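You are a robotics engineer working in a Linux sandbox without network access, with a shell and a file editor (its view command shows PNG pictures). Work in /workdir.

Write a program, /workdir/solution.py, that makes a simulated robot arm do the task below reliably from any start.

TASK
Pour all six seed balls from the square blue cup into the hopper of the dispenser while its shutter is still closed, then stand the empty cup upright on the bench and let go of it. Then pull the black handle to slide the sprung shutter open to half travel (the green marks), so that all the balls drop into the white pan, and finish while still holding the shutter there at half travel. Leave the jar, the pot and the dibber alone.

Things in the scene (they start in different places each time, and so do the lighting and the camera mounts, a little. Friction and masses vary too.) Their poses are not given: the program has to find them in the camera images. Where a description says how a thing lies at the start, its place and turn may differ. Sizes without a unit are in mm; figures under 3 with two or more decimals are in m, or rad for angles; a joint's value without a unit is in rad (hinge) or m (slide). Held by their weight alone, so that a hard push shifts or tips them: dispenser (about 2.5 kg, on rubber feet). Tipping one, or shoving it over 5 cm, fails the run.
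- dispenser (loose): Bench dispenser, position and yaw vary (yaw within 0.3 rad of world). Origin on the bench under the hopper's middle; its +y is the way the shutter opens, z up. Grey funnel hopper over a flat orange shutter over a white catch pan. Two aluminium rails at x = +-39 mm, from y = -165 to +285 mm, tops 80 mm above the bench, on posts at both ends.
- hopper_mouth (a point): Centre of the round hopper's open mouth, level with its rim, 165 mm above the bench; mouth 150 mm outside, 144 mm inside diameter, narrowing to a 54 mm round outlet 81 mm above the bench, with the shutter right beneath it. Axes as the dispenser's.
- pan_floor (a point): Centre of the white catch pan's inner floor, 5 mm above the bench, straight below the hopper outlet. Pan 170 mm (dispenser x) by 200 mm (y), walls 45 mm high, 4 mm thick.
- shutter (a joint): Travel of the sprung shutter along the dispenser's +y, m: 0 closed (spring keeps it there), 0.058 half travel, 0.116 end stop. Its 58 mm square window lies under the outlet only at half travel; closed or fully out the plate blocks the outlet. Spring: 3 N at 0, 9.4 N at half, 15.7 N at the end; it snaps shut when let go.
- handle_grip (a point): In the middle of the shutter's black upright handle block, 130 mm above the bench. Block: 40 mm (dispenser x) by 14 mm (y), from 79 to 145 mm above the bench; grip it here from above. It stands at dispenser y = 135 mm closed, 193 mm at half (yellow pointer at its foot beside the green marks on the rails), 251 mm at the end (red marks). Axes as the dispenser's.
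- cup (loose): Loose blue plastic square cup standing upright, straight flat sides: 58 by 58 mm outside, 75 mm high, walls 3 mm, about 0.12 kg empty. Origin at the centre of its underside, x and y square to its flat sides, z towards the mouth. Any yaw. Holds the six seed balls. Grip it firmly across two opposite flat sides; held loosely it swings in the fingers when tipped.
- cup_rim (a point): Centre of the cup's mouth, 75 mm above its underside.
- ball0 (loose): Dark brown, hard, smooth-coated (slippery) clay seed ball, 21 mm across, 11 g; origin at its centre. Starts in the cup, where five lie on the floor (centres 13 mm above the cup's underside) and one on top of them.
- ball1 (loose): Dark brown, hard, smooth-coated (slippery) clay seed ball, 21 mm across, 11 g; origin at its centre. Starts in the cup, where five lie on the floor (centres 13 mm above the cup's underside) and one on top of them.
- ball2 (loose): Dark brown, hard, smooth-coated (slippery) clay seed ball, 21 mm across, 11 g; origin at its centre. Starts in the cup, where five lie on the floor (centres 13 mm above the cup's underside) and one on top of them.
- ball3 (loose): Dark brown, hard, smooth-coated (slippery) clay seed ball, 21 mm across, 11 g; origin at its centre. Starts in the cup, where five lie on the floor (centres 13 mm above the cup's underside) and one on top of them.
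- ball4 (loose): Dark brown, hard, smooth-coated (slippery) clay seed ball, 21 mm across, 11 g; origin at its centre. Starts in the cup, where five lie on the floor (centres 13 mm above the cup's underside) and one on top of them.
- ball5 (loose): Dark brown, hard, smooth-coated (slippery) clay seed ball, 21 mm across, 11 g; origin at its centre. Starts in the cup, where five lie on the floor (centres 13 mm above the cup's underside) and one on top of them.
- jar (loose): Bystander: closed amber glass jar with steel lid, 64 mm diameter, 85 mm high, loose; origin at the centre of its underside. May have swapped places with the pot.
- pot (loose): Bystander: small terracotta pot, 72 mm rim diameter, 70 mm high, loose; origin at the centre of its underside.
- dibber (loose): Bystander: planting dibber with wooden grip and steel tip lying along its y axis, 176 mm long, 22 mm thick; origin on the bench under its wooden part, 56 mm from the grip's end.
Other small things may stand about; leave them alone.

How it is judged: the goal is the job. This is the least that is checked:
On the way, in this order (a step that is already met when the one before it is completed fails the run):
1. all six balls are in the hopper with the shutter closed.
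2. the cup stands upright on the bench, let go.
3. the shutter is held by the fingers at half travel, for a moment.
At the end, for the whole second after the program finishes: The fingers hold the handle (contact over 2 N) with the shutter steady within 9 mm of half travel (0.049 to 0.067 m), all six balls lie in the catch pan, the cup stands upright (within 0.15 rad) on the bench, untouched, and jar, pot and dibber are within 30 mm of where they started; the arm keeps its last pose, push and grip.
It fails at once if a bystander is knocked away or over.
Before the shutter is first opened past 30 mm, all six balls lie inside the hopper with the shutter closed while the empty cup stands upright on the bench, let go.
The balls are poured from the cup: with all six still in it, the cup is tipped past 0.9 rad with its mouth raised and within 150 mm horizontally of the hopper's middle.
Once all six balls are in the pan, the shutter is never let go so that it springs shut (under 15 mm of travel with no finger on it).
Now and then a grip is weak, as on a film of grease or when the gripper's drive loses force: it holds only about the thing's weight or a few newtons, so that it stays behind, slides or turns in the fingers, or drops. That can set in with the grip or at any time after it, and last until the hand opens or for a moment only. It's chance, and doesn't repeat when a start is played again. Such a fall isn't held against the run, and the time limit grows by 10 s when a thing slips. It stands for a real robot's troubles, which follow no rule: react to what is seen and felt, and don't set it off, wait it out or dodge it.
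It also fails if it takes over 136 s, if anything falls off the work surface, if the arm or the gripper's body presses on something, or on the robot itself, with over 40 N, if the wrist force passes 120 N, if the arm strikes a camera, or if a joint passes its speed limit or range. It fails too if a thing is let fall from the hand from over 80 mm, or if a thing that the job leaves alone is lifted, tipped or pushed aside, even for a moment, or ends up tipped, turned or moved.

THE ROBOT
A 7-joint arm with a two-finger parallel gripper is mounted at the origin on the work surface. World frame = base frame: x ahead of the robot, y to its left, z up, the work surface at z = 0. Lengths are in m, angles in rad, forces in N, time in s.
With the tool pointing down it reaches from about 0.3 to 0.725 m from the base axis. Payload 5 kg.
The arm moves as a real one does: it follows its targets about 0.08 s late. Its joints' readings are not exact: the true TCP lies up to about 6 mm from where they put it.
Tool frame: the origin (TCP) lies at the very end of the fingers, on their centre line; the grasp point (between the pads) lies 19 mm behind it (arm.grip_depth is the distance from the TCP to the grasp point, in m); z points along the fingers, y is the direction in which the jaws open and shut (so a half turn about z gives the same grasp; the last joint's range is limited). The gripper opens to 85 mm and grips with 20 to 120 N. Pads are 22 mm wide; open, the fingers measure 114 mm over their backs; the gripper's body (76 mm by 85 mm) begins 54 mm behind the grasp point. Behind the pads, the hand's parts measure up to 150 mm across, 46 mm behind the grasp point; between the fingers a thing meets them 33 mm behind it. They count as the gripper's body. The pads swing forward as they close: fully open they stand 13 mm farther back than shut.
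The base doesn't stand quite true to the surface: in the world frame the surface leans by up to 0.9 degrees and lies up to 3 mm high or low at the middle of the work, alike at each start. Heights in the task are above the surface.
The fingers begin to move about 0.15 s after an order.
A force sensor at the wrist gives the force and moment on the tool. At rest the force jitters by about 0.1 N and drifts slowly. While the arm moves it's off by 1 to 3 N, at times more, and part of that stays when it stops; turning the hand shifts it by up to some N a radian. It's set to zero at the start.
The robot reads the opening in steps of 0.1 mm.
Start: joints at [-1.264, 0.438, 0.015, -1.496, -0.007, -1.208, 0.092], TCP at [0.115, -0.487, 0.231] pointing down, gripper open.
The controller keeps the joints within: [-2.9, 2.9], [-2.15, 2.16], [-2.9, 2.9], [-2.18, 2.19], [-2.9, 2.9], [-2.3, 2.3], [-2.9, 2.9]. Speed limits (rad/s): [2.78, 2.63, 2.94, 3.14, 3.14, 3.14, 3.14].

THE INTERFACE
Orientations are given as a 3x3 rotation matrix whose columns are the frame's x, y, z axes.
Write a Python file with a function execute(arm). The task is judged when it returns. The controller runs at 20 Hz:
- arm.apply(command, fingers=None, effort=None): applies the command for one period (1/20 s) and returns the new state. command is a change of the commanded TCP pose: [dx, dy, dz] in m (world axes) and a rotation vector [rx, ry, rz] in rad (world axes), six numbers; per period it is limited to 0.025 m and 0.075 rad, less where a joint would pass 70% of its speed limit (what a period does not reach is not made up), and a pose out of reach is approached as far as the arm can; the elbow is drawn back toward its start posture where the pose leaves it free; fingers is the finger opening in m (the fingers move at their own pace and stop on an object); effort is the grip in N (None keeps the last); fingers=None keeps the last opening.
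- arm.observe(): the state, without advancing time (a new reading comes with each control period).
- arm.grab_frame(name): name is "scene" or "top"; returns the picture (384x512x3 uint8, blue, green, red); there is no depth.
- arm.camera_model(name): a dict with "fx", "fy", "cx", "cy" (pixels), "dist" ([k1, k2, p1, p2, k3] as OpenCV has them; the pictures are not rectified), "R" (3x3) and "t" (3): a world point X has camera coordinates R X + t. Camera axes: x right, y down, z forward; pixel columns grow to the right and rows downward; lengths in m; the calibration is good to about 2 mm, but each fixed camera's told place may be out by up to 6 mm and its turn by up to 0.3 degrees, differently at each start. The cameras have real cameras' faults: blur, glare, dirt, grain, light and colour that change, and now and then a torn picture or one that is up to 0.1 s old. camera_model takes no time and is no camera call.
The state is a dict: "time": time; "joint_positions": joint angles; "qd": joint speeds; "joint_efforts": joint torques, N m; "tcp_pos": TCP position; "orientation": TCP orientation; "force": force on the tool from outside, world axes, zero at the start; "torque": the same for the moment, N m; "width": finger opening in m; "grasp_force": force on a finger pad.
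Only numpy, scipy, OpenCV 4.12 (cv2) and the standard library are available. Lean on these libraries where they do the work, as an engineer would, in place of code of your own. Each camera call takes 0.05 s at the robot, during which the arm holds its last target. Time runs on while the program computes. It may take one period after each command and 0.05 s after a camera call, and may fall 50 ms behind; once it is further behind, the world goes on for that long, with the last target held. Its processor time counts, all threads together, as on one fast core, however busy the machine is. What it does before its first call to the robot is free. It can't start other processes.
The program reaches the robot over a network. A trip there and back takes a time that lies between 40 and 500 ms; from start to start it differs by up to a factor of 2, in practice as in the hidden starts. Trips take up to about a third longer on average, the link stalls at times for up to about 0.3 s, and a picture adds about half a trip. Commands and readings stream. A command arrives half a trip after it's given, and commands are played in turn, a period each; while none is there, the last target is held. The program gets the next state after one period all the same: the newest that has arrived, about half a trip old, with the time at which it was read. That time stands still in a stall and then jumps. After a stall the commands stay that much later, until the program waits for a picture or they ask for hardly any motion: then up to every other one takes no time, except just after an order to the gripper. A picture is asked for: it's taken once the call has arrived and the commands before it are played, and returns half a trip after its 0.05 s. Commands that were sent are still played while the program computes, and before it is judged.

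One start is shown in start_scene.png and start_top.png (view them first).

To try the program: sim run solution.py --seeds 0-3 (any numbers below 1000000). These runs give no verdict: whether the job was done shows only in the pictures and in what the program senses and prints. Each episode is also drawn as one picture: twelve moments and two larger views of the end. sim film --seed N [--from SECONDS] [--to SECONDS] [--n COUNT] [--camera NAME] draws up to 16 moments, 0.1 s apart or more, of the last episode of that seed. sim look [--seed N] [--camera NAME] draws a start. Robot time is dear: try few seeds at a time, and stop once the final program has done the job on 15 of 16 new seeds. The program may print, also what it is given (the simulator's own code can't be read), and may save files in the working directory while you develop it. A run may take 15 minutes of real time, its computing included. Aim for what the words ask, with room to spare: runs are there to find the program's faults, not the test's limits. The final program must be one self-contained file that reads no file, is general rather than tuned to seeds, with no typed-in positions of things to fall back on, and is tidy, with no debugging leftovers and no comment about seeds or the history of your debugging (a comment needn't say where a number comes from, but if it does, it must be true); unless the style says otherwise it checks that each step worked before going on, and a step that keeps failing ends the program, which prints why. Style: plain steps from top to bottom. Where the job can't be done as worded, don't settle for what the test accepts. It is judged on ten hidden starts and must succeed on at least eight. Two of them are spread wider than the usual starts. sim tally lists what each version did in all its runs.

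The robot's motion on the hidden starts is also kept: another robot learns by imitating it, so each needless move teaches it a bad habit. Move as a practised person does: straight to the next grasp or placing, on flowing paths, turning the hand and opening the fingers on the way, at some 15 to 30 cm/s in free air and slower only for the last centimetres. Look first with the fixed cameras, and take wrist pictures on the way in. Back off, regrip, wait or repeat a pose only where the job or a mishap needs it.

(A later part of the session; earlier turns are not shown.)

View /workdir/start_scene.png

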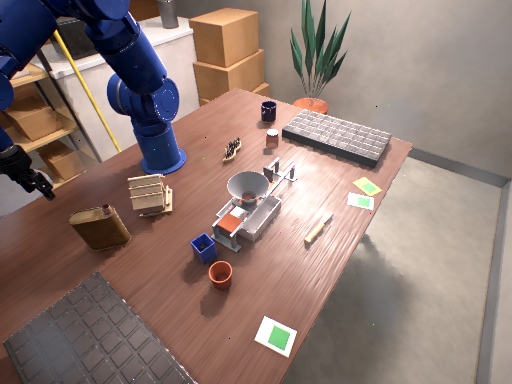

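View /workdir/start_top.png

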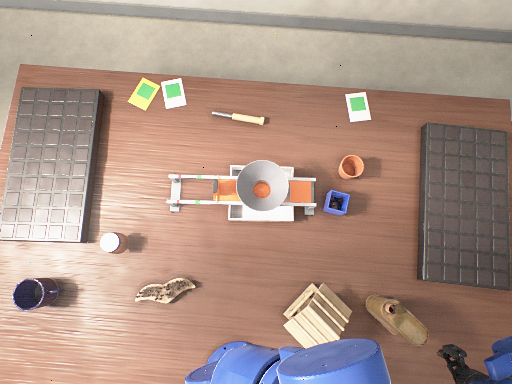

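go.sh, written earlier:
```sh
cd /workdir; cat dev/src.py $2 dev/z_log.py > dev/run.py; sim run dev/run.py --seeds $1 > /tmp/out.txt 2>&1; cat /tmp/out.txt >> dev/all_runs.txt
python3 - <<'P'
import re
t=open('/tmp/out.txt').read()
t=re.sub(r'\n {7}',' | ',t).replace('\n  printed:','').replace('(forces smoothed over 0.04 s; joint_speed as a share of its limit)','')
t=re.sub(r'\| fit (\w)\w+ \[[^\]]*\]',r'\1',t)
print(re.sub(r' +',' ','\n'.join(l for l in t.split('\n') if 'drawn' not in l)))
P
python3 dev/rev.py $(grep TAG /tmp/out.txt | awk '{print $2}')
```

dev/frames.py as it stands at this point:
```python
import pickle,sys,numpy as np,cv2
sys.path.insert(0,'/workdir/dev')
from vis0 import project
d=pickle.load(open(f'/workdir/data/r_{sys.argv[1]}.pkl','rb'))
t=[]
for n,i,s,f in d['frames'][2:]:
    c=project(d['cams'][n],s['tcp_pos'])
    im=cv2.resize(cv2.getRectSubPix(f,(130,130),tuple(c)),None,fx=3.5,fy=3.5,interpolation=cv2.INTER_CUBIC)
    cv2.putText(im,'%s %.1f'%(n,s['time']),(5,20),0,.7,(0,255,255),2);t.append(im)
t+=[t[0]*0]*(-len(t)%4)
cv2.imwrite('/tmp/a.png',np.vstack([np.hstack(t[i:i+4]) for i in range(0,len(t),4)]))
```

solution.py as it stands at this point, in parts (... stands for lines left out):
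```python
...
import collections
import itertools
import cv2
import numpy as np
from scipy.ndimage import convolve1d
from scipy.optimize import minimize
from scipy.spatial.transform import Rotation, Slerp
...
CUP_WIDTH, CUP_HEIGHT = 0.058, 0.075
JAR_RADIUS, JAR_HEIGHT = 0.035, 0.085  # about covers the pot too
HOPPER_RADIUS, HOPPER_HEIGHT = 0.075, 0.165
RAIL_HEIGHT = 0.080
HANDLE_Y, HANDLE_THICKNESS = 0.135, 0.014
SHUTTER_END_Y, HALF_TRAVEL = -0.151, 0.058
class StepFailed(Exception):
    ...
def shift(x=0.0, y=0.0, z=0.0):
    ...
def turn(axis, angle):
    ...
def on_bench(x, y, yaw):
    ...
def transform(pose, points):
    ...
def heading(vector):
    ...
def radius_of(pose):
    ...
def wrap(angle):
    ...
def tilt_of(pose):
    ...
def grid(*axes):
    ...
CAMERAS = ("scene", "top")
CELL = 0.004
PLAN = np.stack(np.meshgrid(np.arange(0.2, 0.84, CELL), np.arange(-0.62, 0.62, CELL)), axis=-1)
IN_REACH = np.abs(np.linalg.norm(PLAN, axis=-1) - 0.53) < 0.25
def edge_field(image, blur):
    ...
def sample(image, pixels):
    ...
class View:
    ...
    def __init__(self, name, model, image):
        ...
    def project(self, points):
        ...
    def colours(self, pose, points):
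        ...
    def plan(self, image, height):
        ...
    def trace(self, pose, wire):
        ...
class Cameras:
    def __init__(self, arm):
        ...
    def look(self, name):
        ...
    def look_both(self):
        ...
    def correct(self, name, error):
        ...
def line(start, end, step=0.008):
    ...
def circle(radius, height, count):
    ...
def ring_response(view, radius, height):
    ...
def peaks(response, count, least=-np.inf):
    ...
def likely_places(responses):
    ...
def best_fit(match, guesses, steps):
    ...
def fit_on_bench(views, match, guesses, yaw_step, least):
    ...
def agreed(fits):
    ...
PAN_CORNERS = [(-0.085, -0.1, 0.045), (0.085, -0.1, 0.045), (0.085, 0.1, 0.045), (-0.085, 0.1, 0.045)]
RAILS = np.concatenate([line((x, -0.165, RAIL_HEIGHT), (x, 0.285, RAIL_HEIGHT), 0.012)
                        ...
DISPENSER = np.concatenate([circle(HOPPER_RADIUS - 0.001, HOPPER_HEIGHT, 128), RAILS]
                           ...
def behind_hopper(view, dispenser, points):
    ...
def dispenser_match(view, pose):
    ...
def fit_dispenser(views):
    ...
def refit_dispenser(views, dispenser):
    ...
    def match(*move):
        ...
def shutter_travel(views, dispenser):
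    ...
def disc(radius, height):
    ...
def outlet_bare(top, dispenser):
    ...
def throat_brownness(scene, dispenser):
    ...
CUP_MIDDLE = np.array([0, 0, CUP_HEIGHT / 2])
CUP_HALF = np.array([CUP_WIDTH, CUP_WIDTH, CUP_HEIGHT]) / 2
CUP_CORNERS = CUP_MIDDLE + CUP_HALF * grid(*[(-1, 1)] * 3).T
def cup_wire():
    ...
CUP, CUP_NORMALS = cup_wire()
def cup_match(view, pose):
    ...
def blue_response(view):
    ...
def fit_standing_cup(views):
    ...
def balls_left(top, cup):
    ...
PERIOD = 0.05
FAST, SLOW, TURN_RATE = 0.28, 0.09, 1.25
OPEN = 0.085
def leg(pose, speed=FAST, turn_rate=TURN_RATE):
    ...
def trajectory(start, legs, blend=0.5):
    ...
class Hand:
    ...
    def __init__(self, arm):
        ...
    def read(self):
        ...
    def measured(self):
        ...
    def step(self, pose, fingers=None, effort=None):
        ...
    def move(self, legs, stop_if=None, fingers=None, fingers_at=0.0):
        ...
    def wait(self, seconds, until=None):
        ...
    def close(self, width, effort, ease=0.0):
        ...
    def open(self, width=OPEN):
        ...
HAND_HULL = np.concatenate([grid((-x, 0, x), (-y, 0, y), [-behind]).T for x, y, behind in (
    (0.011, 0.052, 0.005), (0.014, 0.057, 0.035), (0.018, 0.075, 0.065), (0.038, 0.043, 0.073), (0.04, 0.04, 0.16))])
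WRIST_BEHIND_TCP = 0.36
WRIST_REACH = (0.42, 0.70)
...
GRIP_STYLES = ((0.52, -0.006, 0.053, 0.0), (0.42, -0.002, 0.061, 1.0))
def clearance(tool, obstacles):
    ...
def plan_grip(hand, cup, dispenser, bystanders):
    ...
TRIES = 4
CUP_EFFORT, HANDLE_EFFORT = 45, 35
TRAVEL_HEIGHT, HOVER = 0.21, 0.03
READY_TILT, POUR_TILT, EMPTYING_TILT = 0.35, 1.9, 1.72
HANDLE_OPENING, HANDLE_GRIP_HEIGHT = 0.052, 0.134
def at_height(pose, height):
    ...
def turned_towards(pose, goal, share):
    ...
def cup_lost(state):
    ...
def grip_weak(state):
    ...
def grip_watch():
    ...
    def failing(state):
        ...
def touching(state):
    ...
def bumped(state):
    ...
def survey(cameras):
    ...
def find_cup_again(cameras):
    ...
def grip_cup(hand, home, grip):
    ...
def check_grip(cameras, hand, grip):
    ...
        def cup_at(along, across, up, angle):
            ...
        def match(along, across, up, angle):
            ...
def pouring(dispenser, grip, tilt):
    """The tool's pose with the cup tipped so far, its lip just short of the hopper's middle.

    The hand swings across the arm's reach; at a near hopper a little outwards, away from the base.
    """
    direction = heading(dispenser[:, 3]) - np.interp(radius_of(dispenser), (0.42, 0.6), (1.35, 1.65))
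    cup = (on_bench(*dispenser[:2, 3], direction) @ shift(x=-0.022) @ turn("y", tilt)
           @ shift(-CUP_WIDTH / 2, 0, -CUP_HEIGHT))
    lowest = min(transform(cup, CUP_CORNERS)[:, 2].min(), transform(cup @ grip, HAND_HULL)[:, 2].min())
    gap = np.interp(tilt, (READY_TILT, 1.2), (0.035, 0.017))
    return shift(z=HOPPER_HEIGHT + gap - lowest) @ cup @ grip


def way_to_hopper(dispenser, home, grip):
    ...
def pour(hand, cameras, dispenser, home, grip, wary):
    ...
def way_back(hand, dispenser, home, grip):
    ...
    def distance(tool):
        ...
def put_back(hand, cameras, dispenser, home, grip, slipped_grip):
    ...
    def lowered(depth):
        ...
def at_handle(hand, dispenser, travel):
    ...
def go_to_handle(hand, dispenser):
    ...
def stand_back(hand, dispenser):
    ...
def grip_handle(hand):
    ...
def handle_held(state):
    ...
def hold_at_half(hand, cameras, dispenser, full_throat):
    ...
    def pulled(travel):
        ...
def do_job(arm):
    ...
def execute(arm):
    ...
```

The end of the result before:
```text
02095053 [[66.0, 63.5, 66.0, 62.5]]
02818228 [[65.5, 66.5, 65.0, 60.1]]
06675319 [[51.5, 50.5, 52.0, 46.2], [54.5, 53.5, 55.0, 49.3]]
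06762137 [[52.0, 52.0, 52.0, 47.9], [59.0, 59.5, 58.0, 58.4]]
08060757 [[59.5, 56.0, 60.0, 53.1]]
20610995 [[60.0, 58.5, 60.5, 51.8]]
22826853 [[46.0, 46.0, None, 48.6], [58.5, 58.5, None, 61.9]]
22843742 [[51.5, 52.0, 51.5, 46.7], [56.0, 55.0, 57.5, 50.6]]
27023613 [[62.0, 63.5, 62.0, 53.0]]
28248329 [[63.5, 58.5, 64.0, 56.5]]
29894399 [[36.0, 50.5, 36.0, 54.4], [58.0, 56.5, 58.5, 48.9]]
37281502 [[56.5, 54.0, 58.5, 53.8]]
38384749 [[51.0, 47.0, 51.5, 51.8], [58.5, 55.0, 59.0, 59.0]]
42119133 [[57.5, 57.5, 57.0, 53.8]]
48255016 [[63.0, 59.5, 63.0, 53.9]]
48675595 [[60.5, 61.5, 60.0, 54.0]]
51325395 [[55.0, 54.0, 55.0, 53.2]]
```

```bash
cd /workdir; grep -v '#DBG' dev/src.py > solution.py; awk 'length>120' solution.py; cat > dev/ends.py <<'E'
import sys,glob,cv2,numpy as np,os
T=[]
for s in sys.argv[1:]:
    im=cv2.imread(max(glob.glob(f'/workdir/pics/film_*_{s}.png'),key=os.path.getmtime))[675:]
    t=np.hstack([cv2.resize(im[90:350,90:500],None,fx=1.3,fy=1.3),cv2.resize(im[130:390,750:1060],None,fx=1.3,fy=1.3)]);cv2.putText(t,s,(5,25),0,.9,(0,255,255),2);T.append(t)
cv2.imwrite('/tmp/a.png',np.vstack([np.hstack(T[i:i+2]) for i in range(0,len(T),2)]))
E
sim run solution.py --seeds 104-111 | grep -v -e drawn -e printed; python3 dev/ends.py $(seq 104 111)
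```

View /tmp/a.png

```text
seed 104: ran (26.27 s, 0.13 s of it while the program computed)
  peaks (forces smoothed over 0.04 s; joint_speed as a share of its limit): {'wrist_N': 42.55, 'joint_speed': 0.53}
    Hopper at [0.545 0.031], cup at [ 0.365 -0.303].
    Done: holding the shutter at 58 mm, wrist force [-17.  -6.  30.] N.
seed 105: ran (29.79 s, 0.19 s of it while the program computed)
  peaks (forces smoothed over 0.04 s; joint_speed as a share of its limit): {'wrist_N': 38.71, 'joint_speed': 0.37}
    Hopper at [0.539 0.16 ], cup at [ 0.473 -0.344].
    Done: holding the shutter at 57 mm, wrist force [ -6. -10.   9.] N.
seed 106: ran (28.24 s, 0.12 s of it while the program computed)
  peaks (forces smoothed over 0.04 s; joint_speed as a share of its limit): {'wrist_N': 29.32, 'joint_speed': 0.35}
    Hopper at [ 0.617 -0.035], cup at [ 0.482 -0.351].
    Done: holding the shutter at 56 mm, wrist force [ -9. -10.   9.] N.
seed 107: ran (32.95 s, 0.12 s of it while the program computed)
  peaks (forces smoothed over 0.04 s; joint_speed as a share of its limit): {'wrist_N': 42.26, 'joint_speed': 0.34}
    Hopper at [ 0.657 -0.016], cup at [ 0.466 -0.404].
    Done: holding the shutter at 55 mm, wrist force [-3. -9.  5.] N.
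seed 108: ran (28.75 s, 0.2 s of it while the program computed)
  peaks (forces smoothed over 0.04 s; joint_speed as a share of its limit): {'wrist_N': 59.42, 'joint_speed': 0.45}
    Hopper at [0.647 0.115], cup at [ 0.543 -0.392].
    Done: holding the shutter at 57 mm, wrist force [-29.  -7.  46.] N.
seed 109: ran (30.89 s, 0.13 s of it while the program computed)
  peaks (forces smoothed over 0.04 s; joint_speed as a share of its limit): {'wrist_N': 45.84, 'joint_speed': 0.39}
    Hopper at [0.632 0.148], cup at [ 0.391 -0.416].
    Done: holding the shutter at 56 mm, wrist force [-21.  -8.  29.] N.
seed 110: ran (29.38 s, 0.12 s of it while the program computed)
  peaks (forces smoothed over 0.04 s; joint_speed as a share of its limit): {'wrist_N': 46.11, 'joint_speed': 0.35}
    Hopper at [0.613 0.174], cup at [ 0.548 -0.246].
    Done: holding the shutter at 56 mm, wrist force [-21.  -7.  27.] N.
seed 111: ran (27.97 s, 0.12 s of it while the program computed)
  peaks (forces smoothed over 0.04 s; joint_speed as a share of its limit): {'wrist_N': 37.49, 'joint_speed': 0.35}
    Hopper at [0.605 0.025], cup at [ 0.558 -0.292].
    Done: holding the shutter at 58 mm, wrist force [-19. -10.  28.] N.
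8 run
```

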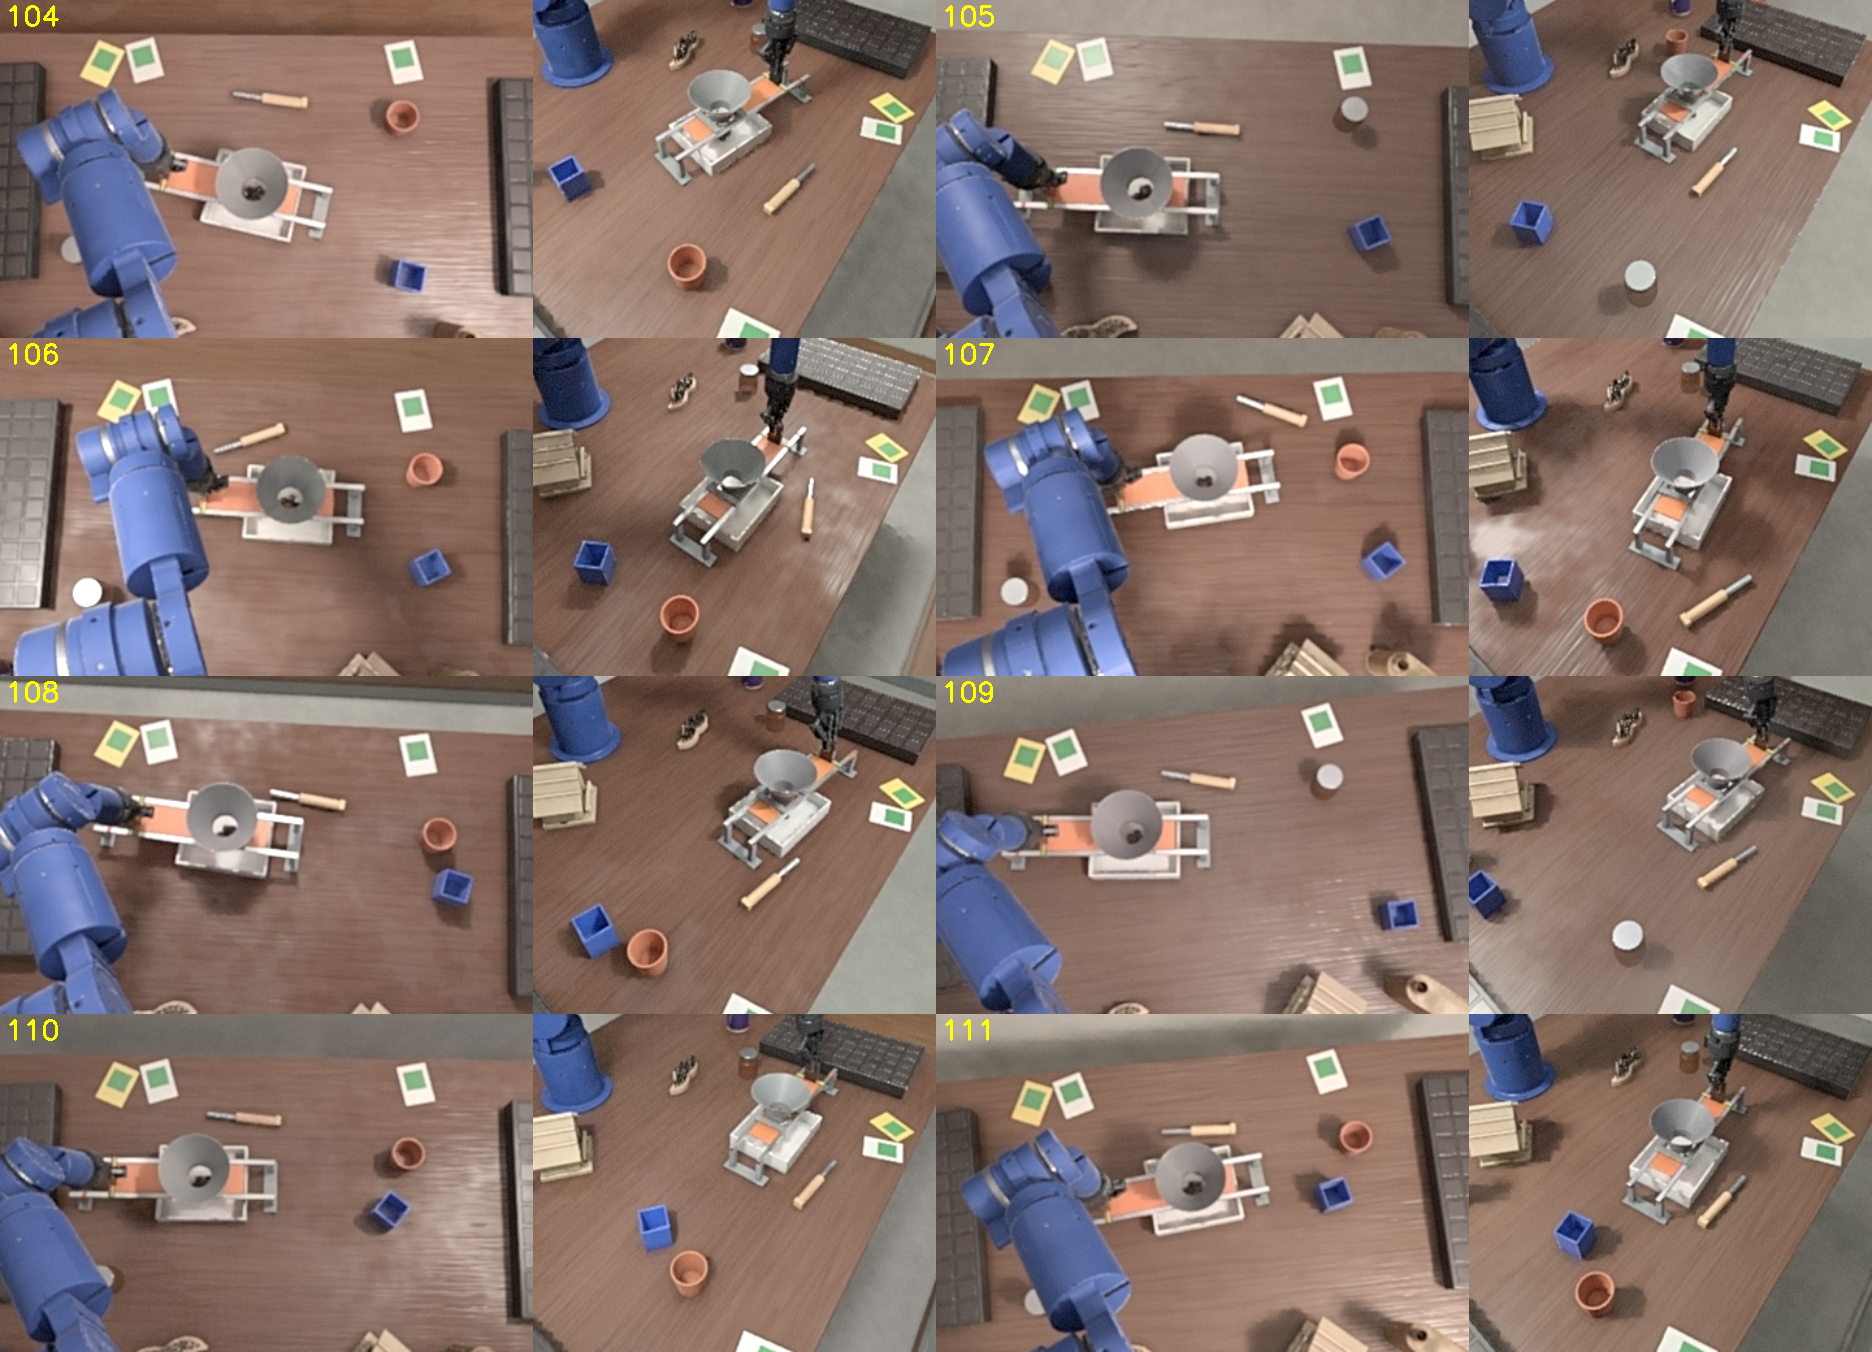

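```bash
cd /workdir; sim run solution.py --seeds 112-119 | grep -v -e drawn -e printed; python3 dev/ends.py $(seq 112 119)
```

View /tmp/a.png

```text
seed 112: ran (26.85 s, 0.14 s of it while the program computed)
  peaks (forces smoothed over 0.04 s; joint_speed as a share of its limit): {'wrist_N': 34.94, 'joint_speed': 0.54}
    Hopper at [0.504 0.068], cup at [ 0.398 -0.31 ].
    Done: holding the shutter at 61 mm, wrist force [-13.  -6.  25.] N.
seed 113: ran (29.19 s, 0.14 s of it while the program computed)
  peaks (forces smoothed over 0.04 s; joint_speed as a share of its limit): {'wrist_N': 20.8, 'joint_speed': 0.45}
    Hopper at [0.428 0.092], cup at [ 0.46  -0.391].
    Done: holding the shutter at 59 mm, wrist force [ -7. -10.  16.] N.
seed 114: ran (38.54 s, 0.14 s of it while the program computed)
  peaks (forces smoothed over 0.04 s; joint_speed as a share of its limit): {'wrist_N': 46.04, 'joint_speed': 0.39}
    Hopper at [ 0.509 -0.024], cup at [ 0.526 -0.327].
    The grip on the cup did not hold.
    Done: holding the shutter at 58 mm, wrist force [-13.  -9.  28.] N.
seed 115: ran (34.16 s, 0.25 s of it while the program computed)
  peaks (forces smoothed over 0.04 s; joint_speed as a share of its limit): {'wrist_N': 42.14, 'joint_speed': 0.34}
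    Hopper at [0.649 0.183], cup at [ 0.483 -0.333].
    Done: holding the shutter at 57 mm, wrist force [-19. -14.  31.] N.
seed 116: ran (26.32 s, 0.23 s of it while the program computed)
  peaks (forces smoothed over 0.04 s; joint_speed as a share of its limit): {'wrist_N': 19.36, 'joint_speed': 0.55}
    Hopper at [ 0.468 -0.021], cup at [ 0.409 -0.234].
    Done: holding the shutter at 57 mm, wrist force [-4. -8. 13.] N.
seed 117: ran (27.49 s, 0.11 s of it while the program computed)
  peaks (forces smoothed over 0.04 s; joint_speed as a share of its limit): {'wrist_N': 53.95, 'joint_speed': 0.44}
    Hopper at [ 0.681 -0.063], cup at [ 0.41  -0.361].
    Done: holding the shutter at 59 mm, wrist force [-26.  -5.  44.] N.
seed 118: ran (31.91 s, 0.3 s of it while the program computed)
  peaks (forces smoothed over 0.04 s; joint_speed as a share of its limit): {'wrist_N': 49.19, 'joint_speed': 0.37}
    Hopper at [0.55  0.055], cup at [ 0.358 -0.312].
    Done: holding the shutter at 58 mm, wrist force [-15.  -7.  21.] N.
seed 119: ran (27.67 s, 0.17 s of it while the program computed)
  peaks (forces smoothed over 0.04 s; joint_speed as a share of its limit): {'wrist_N': 59.72, 'joint_speed': 0.41}
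    Hopper at [ 0.666 -0.014], cup at [ 0.401 -0.378].
    Done: holding the shutter at 58 mm, wrist force [-32.  -2.  41.] N.
8 run
```

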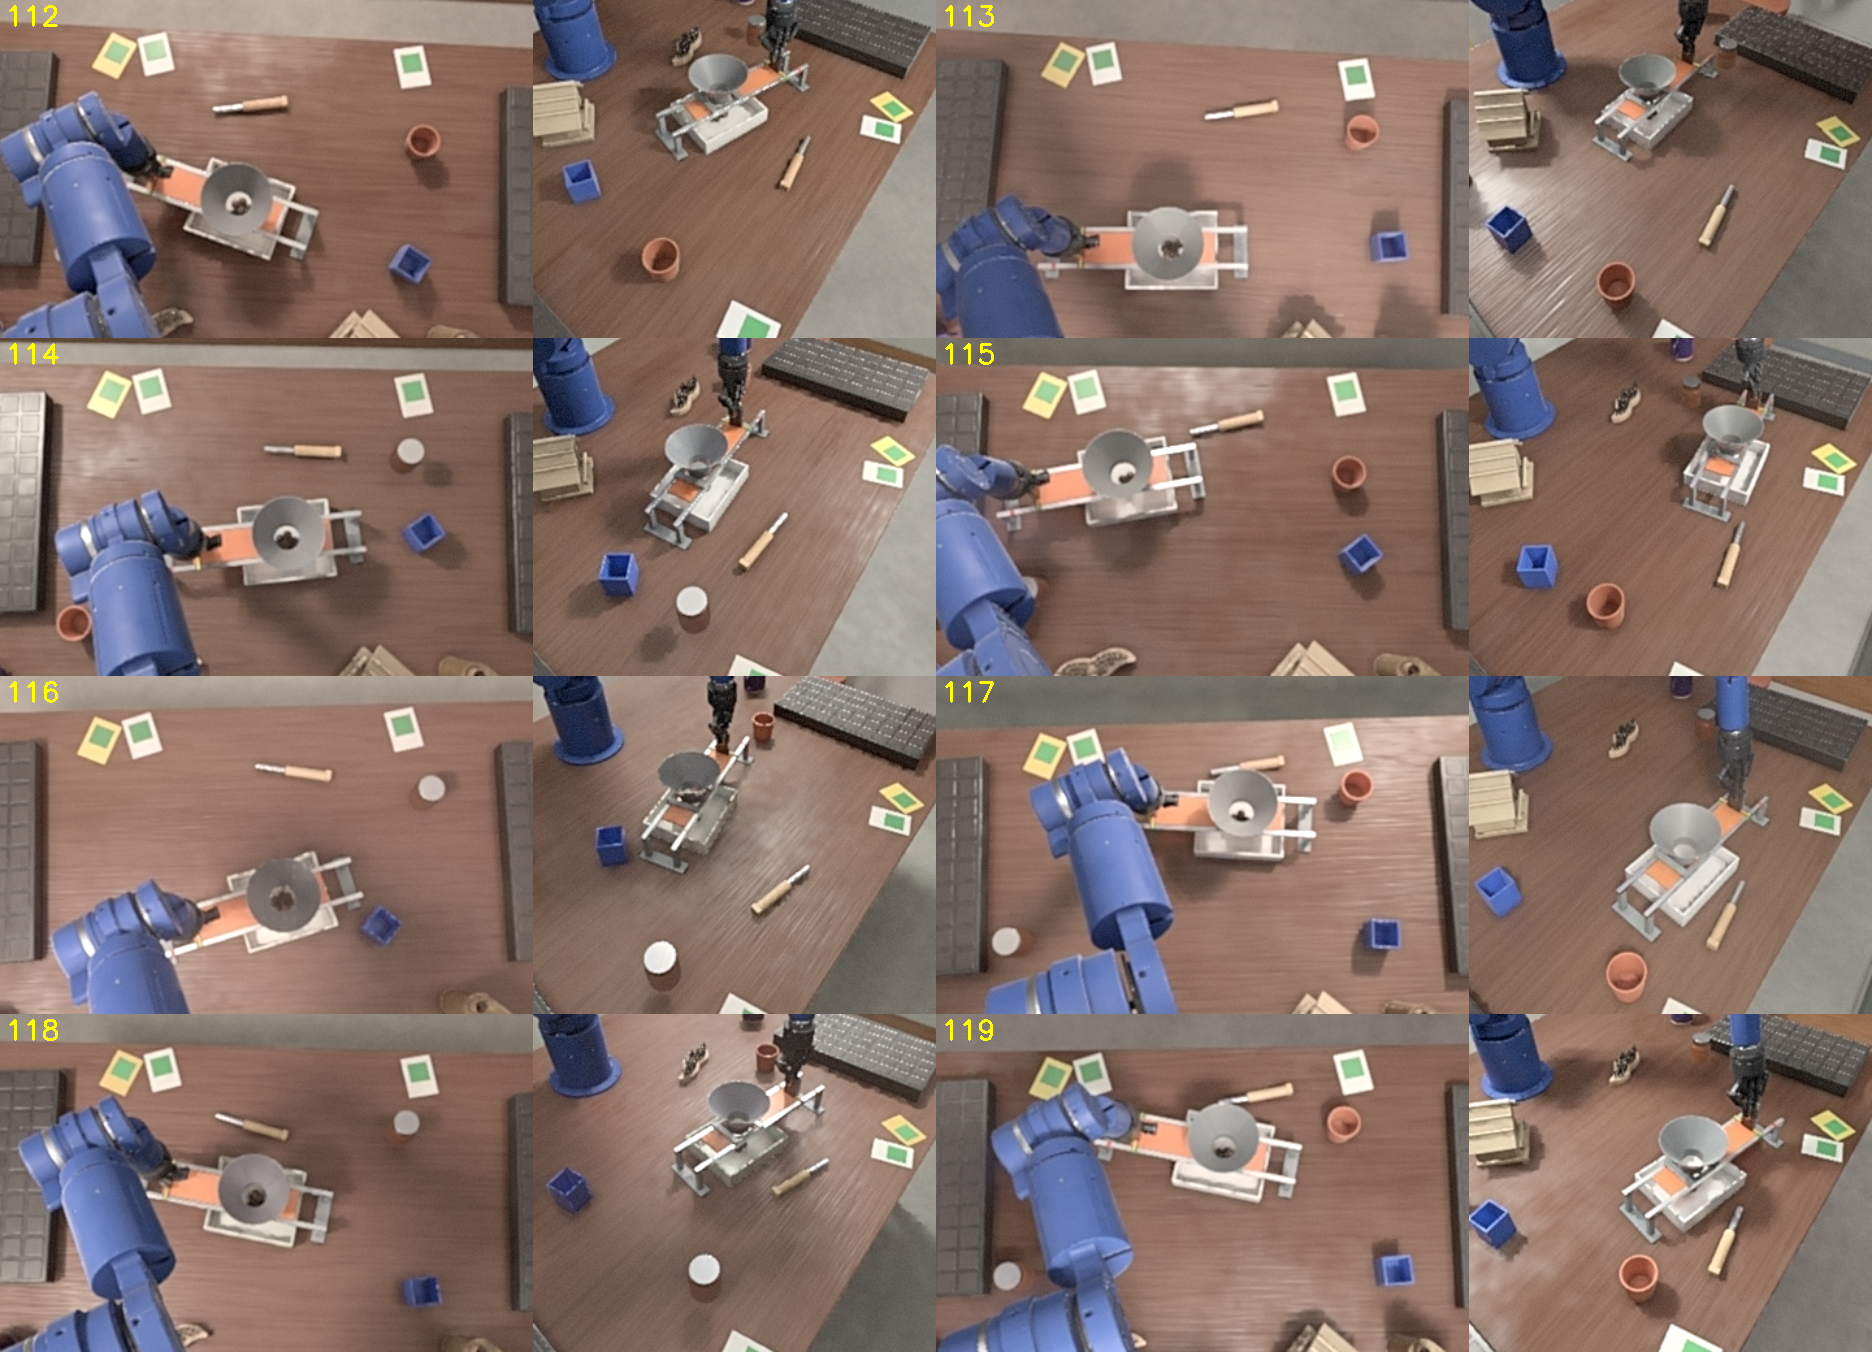

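```bash
cd /workdir; sim film --seed 114 --from 4 --to 19 --n 16 --camera scene | tee /tmp/p.txt; cp $(sed 's/picture: //' /tmp/p.txt) /tmp/b.png; sim tally solution.py; grep -n -i -E "DBG|seed [0-9]|open\(f|pickle|/workdir" solution.py; sed -n 1,24p solution.py; python3 -c "
import ast,re
s=open('solution.py').read();t=ast.parse(s)
names=[n.name for n in ast.walk(t) if isinstance(n,(ast.FunctionDef,ast.ClassDef))]+re.findall(r'\b[A-Z][A-Z_]{2,}\b',s)
print('unused:',{n for n in names if len(re.findall(r'\b'+n+r'\b',s))<2})"
```

View /tmp/b.png

```text
picture: /workdir/pics/part_2_114.png
versions 1-1: 2 runs
version 2, dev/probe.py: 17 runs, on seeds 2-18; peak wrist force 0 N, highest fall 0 mm, largest shift of a thing to be left alone 0 mm
version 3, dev/v1.py: 1 runs, on seeds 3; peak wrist force 42 N, highest fall 0 mm, largest shift of a thing to be left alone 0 mm
version 4, dev/v1.py: 1 runs, on seeds 3; peak wrist force 28 N, highest fall 52 mm, largest shift of a thing to be left alone 0 mm
version 5, dev/v2.py: 4 runs, on seeds 0-3; peak wrist force 123 N, highest fall 60 mm, largest shift of a thing to be left alone 0 mm
version 6, dev/t1.py: 3 runs, on seeds 1,3,5; peak wrist force 48 N, highest fall 0 mm, largest shift of a thing to be left alone 0 mm
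version 7, dev/v3.py: 4 runs, on seeds 1-2,4-5; peak wrist force 70 N, highest fall 69 mm, largest shift of a thing to be left alone 0 mm
version 8, dev/run.py: 6 runs, on seeds 1-2,6-7,9,11; peak wrist force 64 N, highest fall 67 mm, largest shift of a thing to be left alone 0 mm
version 9, dev/run.py: 4 runs, on seeds 6,8,10,12; peak wrist force 61 N, highest fall 64 mm, largest shift of a thing to be left alone 0 mm
version 10, dev/run.py: 3 runs, on seeds 13-15; peak wrist force 53 N, highest fall 71 mm, largest shift of a thing to be left alone 0 mm
version 11, solution.py: 4 runs, on seeds 100-103; peak wrist force 62 N, highest fall 66 mm, largest shift of a thing to be left alone 0 mm
version 12, dev/run.py: 1 runs, on seeds 103; peak wrist force 56 N, highest fall 58 mm, largest shift of a thing to be left alone 0 mm
version 13, solution.py as it stands: 16 runs, on seeds 104-119; peak wrist force 60 N, highest fall 71 mm, largest shift of a thing to be left alone 0 mm
"""Pour the seed balls into the dispenser, put the cup back, and hold the shutter at half travel.

The steps are in do_job at the end of the file. A pose is a 4x4 matrix, in the world frame unless
said otherwise. Lengths are in m, angles in rad, forces in N.
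"""
import collections
import itertools

import cv2
import numpy as np
from scipy.ndimage import convolve1d
from scipy.optimize import minimize
from scipy.spatial.transform import Rotation, Slerp

cv2.setNumThreads(1)

CUP_WIDTH, CUP_HEIGHT = 0.058, 0.075
JAR_RADIUS, JAR_HEIGHT = 0.035, 0.085  # about covers the pot too
HOPPER_RADIUS, HOPPER_HEIGHT = 0.075, 0.165
RAIL_HEIGHT = 0.080
HANDLE_Y, HANDLE_THICKNESS = 0.135, 0.014
SHUTTER_END_Y, HALF_TRAVEL = -0.151, 0.058


unused: {'execute', 'INTER_LINEAR'}
```

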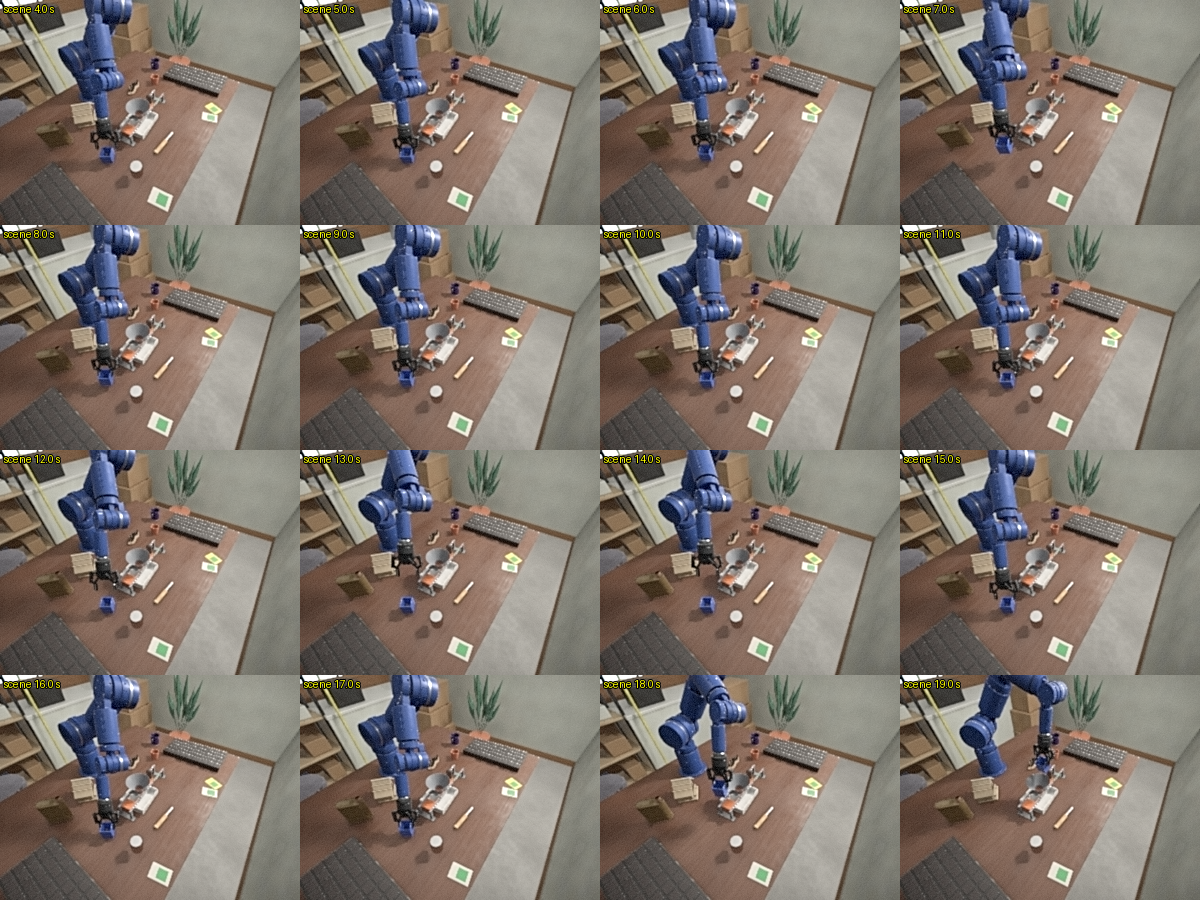

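```bash
cd /workdir; cat > dev/pouronly.py <<'E'

def put_back(hand, *a):
    hand.wait(0.3)
    raise StepFailed("pour only")
E
cat solution.py dev/pouronly.py > dev/po.py; sim run dev/po.py --seeds 104,108,116 | grep -v drawn; sim tally | tail -2
```

```text
seed 104: ran (12.69 s, 0.14 s of it while the program computed)
  peaks (forces smoothed over 0.04 s; joint_speed as a share of its limit): {'wrist_N': 14.31, 'joint_speed': 0.53}
  printed:
    Hopper at [0.545 0.031], cup at [ 0.365 -0.303].
    Stopped: pour only
seed 108: ran (12.96 s, 0.12 s of it while the program computed)
  peaks (forces smoothed over 0.04 s; joint_speed as a share of its limit): {'wrist_N': 6.79, 'joint_speed': 0.45}
  printed:
    Hopper at [0.647 0.115], cup at [ 0.543 -0.392].
    Stopped: pour only
seed 116: ran (12.72 s, 0.25 s of it while the program computed)
  peaks (forces smoothed over 0.04 s; joint_speed as a share of its limit): {'wrist_N': 19.42, 'joint_speed': 0.55}
  printed:
    Hopper at [ 0.468 -0.021], cup at [ 0.409 -0.234].
    Stopped: pour only
3 run
version 13, solution.py as it stands: 16 runs, on seeds 104-119; peak wrist force 60 N, highest fall 71 mm, largest shift of a thing to be left alone 0 mm
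version 14, dev/po.py: 3 runs, on seeds 104,108,116; peak wrist force 19 N, highest fall 58 mm, largest shift of a thing to be left alone 0 mm
```

```bash
cd /workdir; python3 - <<'E'
s=open('dev/src.py').read()
def rep(a,b):
    global s
    assert s.count(a)==1,a
    s=s.replace(a,b)
rep('''its lip just short of the hopper's middle.

    The hand swings''','''its lip over the hopper's middle.

    From there the balls fall only a short way before they meet the far wall.
    The hand swings''')
rep('''    cup = (on_bench(*dispenser[:2, 3], direction) @ shift(x=-0.022) @ turn("y", tilt)
           @ shift(-CUP_WIDTH / 2, 0, -CUP_HEIGHT))
''','''    cup = on_bench(*dispenser[:2, 3], direction) @ turn("y", tilt) @ shift(-CUP_WIDTH / 2, 0, -CUP_HEIGHT)
''')
rep("(READY_TILT, 1.2), (0.035, 0.017)","(READY_TILT, 1.2, 1.75), (0.035, 0.018, 0.012)")
open('dev/src.py','w').write(s)
E
grep -v '#DBG' dev/src.py > solution.py; cat solution.py dev/pouronly.py > dev/po.py; sim run dev/po.py --seeds 104,108,116 | grep -v -e drawn -e printed; sim tally | tail -1; OMP_NUM_THREADS=1 python3 dev/speeds.py 300 | tail -5
```

```text
seed 104: ran (12.63 s, 0.15 s of it while the program computed)
  peaks (forces smoothed over 0.04 s; joint_speed as a share of its limit): {'wrist_N': 14.43, 'joint_speed': 0.53}
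    Hopper at [0.545 0.031], cup at [ 0.365 -0.303].
    Stopped: pour only
seed 108: ran (12.9 s, 0.15 s of it while the program computed)
  peaks (forces smoothed over 0.04 s; joint_speed as a share of its limit): {'wrist_N': 6.78, 'joint_speed': 0.45}
    Hopper at [0.647 0.115], cup at [ 0.543 -0.392].
    Stopped: pour only
seed 116: ran (12.67 s, 0.18 s of it while the program computed)
  peaks (forces smoothed over 0.04 s; joint_speed as a share of its limit): {'wrist_N': 19.4, 'joint_speed': 0.55}
    Hopper at [ 0.468 -0.021], cup at [ 0.409 -0.234].
    Stopped: pour only
3 run
The program as it stands hasn't run.
[[   0.15    0.13    0.27    0.33    0.04    0.05    0.41    6.16   16.25    2.75 -179.45]
 [   0.16    0.15    0.28    0.34    0.04    0.14    0.62   15.08   16.75    2.8    35.02]
 [   0.38    0.19    0.34    0.38    0.06    0.36    1.17   75.75   17.95    3.    102.81]
 [   0.57    0.31    0.44    0.5     0.11    0.57    1.45  181.92   19.75    3.45  158.8 ]
 [   0.64    0.64    0.48    0.64    0.19    0.64    1.5   244.14   20.6     3.65  179.71]]
```

```bash
cd /workdir; sim tally | tail -3
```

```text
version 14, dev/po.py: 3 runs, on seeds 104,108,116; peak wrist force 19 N, highest fall 58 mm, largest shift of a thing to be left alone 0 mm
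version 15, dev/po.py: 3 runs, on seeds 104,108,116; peak wrist force 19 N, highest fall 38 mm, largest shift of a thing to be left alone 0 mm
The program as it stands hasn't run.
```

```bash
cd /workdir; sim run solution.py --seeds 120-127 | grep -v -e drawn -e printed; python3 dev/ends.py $(seq 120 127); sim tally | tail -1
```

View /tmp/a.png

```text
seed 120: ran (28.77 s, 0.12 s of it while the program computed)
  peaks (forces smoothed over 0.04 s; joint_speed as a share of its limit): {'wrist_N': 35.71, 'joint_speed': 0.56}
    Hopper at [0.519 0.144], cup at [ 0.388 -0.31 ].
    Done: holding the shutter at 58 mm, wrist force [-16. -11.  28.] N.
seed 121: ran (26.22 s, 0.13 s of it while the program computed)
  peaks (forces smoothed over 0.04 s; joint_speed as a share of its limit): {'wrist_N': 36.56, 'joint_speed': 0.41}
    Hopper at [ 0.619 -0.047], cup at [ 0.428 -0.364].
    Done: holding the shutter at 57 mm, wrist force [-19. -10.  27.] N.
seed 122: ran (27.79 s, 0.13 s of it while the program computed)
  peaks (forces smoothed over 0.04 s; joint_speed as a share of its limit): {'wrist_N': 44.02, 'joint_speed': 0.52}
    Hopper at [ 0.633 -0.034], cup at [ 0.445 -0.431].
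    Done: holding the shutter at 58 mm, wrist force [-23.  -4.  36.] N.
seed 123: ran (25.55 s, 0.13 s of it while the program computed)
  peaks (forces smoothed over 0.04 s; joint_speed as a share of its limit): {'wrist_N': 23.82, 'joint_speed': 0.47}
    Hopper at [0.44 0.01], cup at [ 0.429 -0.384].
    Done: holding the shutter at 62 mm, wrist force [-9. -9. 19.] N.
seed 124: ran (30.28 s, 0.16 s of it while the program computed)
  peaks (forces smoothed over 0.04 s; joint_speed as a share of its limit): {'wrist_N': 45.4, 'joint_speed': 0.34}
    Hopper at [0.631 0.14 ], cup at [ 0.557 -0.193].
    Done: holding the shutter at 62 mm, wrist force [-20. -12.  36.] N.
seed 125: ran (27.77 s, 0.12 s of it while the program computed)
  peaks (forces smoothed over 0.04 s; joint_speed as a share of its limit): {'wrist_N': 29.39, 'joint_speed': 0.52}
    Hopper at [ 0.449 -0.023], cup at [ 0.454 -0.268].
    Done: holding the shutter at 58 mm, wrist force [-10.  -7.  15.] N.
seed 126: ran (27.92 s, 0.23 s of it while the program computed)
  peaks (forces smoothed over 0.04 s; joint_speed as a share of its limit): {'wrist_N': 97.28, 'joint_speed': 0.37}
    Hopper at [0.507 0.149], cup at [ 0.325 -0.31 ].
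    Done: holding the shutter at 58 mm, wrist force [-12. -13.  35.] N.
seed 127: ran (27.0 s, 0.14 s of it while the program computed)
  peaks (forces smoothed over 0.04 s; joint_speed as a share of its limit): {'wrist_N': 29.59, 'joint_speed': 0.57}
    Hopper at [0.495 0.069], cup at [ 0.459 -0.286].
    Done: holding the shutter at 61 mm, wrist force [ -7. -13.  24.] N.
8 run
version 16, solution.py as it stands: 8 runs, on seeds 120-127; peak wrist force 97 N, highest fall 58 mm, largest shift of a thing to be left alone 0 mm
```

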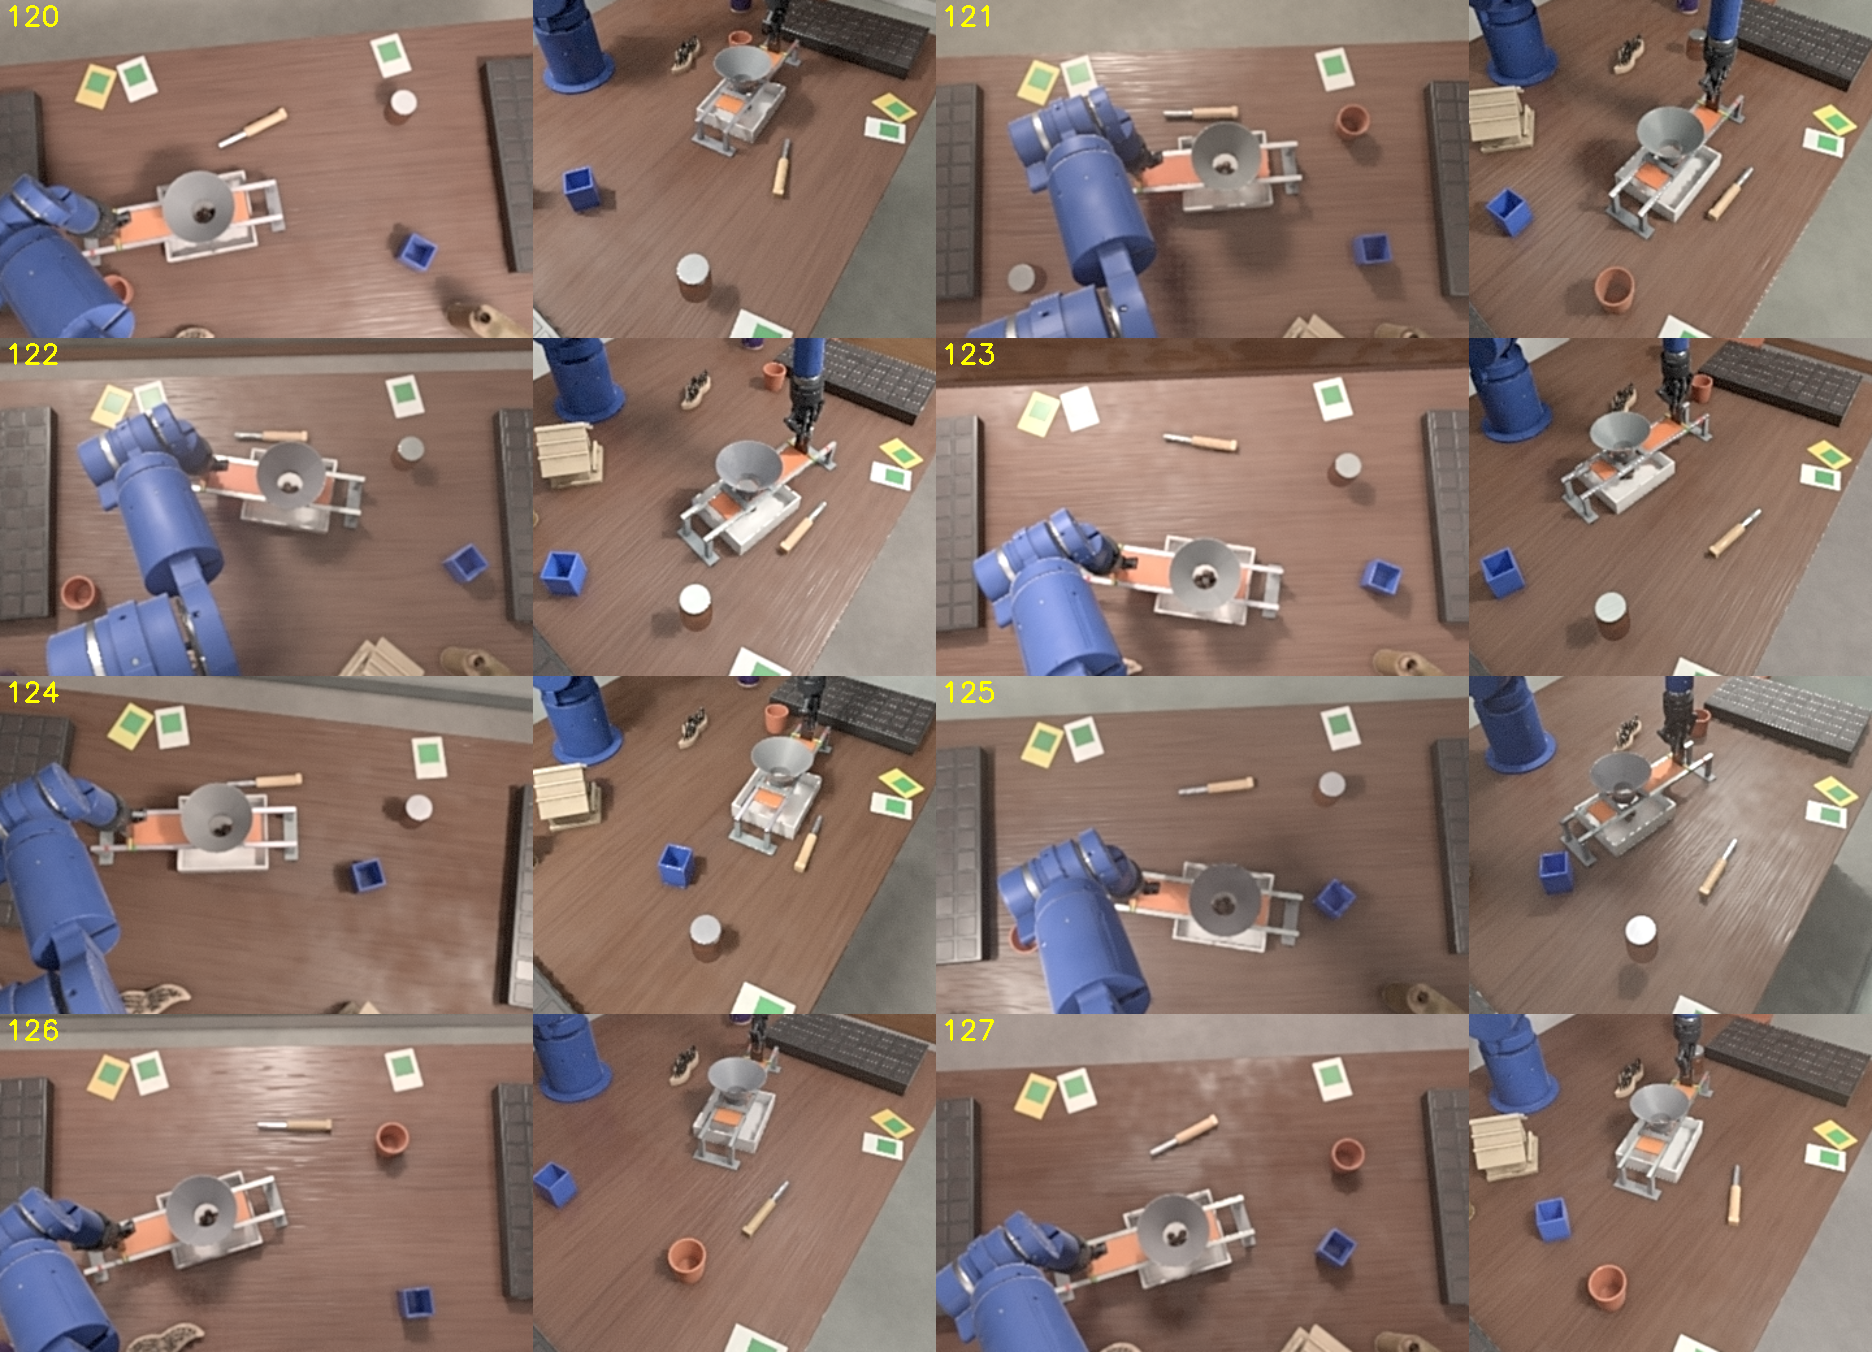

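```bash
cd /workdir; sim film --seed 126 --from 3 --to 19 --n 16 --camera scene > /tmp/p.txt; cp $(sed 's/picture: //' /tmp/p.txt) /tmp/b.png; bash dev/go.sh 126 | cut -c1-1200
```

View /tmp/b.png

```text
seed 126: ran (27.83 s, 0.35 s of it while the program computed)
 peaks : {'wrist_N': 68.07, 'joint_speed': 0.37} s 0.43 t 0.5 s 0.69 t 0.71 | outlet orange 0.9 | cup brown 0.43 blue 70 min -20
 Hopper at [0.507 0.149], cup at [ 0.325 -0.31 ]. | grip: lean rel 48 clear 0.247 cost 0.97 z 0.037 | near scene [-0.007 -0. -0.001 0.101] 0.55 | near scene [-0.005 0.003 -0. -0.039] 0.38 | wide scene [-0.006 0.002 -0.004 0.148] 0.36 | near scene [-0.004 -0.003 0.002 -0.069] 0.34 | wide scene [-0.005 -0.003 -0.025 -1.433] 0.36 | gap 0.0308 s 0.7 t 0.7 | cup brown 0.0 blue 112 min 58 | outlet orange 0.03 | throat 0.13 | refit [-0.0006 -0.0002 0.0041] 0.85 | shutter scene 0.056 0.4 | shutter top 0.059 0.31 | kin 0.0506 [-12.5 -13.4 36.9] | throat 0.02
 Done: holding the shutter at 58 mm, wrist force [-13. -13. 37.] N.
 TAG 01298167
1 run

01298167 ['#310 t18.2 [ 2. 13. 67.] w57', '#423 t24.9 [-18. -10.  42.] w13'] [('s', 8.6, 1), ('s', 11.6, 1), ('s', 16.7, 0), ('s', 22.8, 0), ('t', 23.2, 0), ('s', 26.0, 41), ('t', 26.4, 41)]
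```

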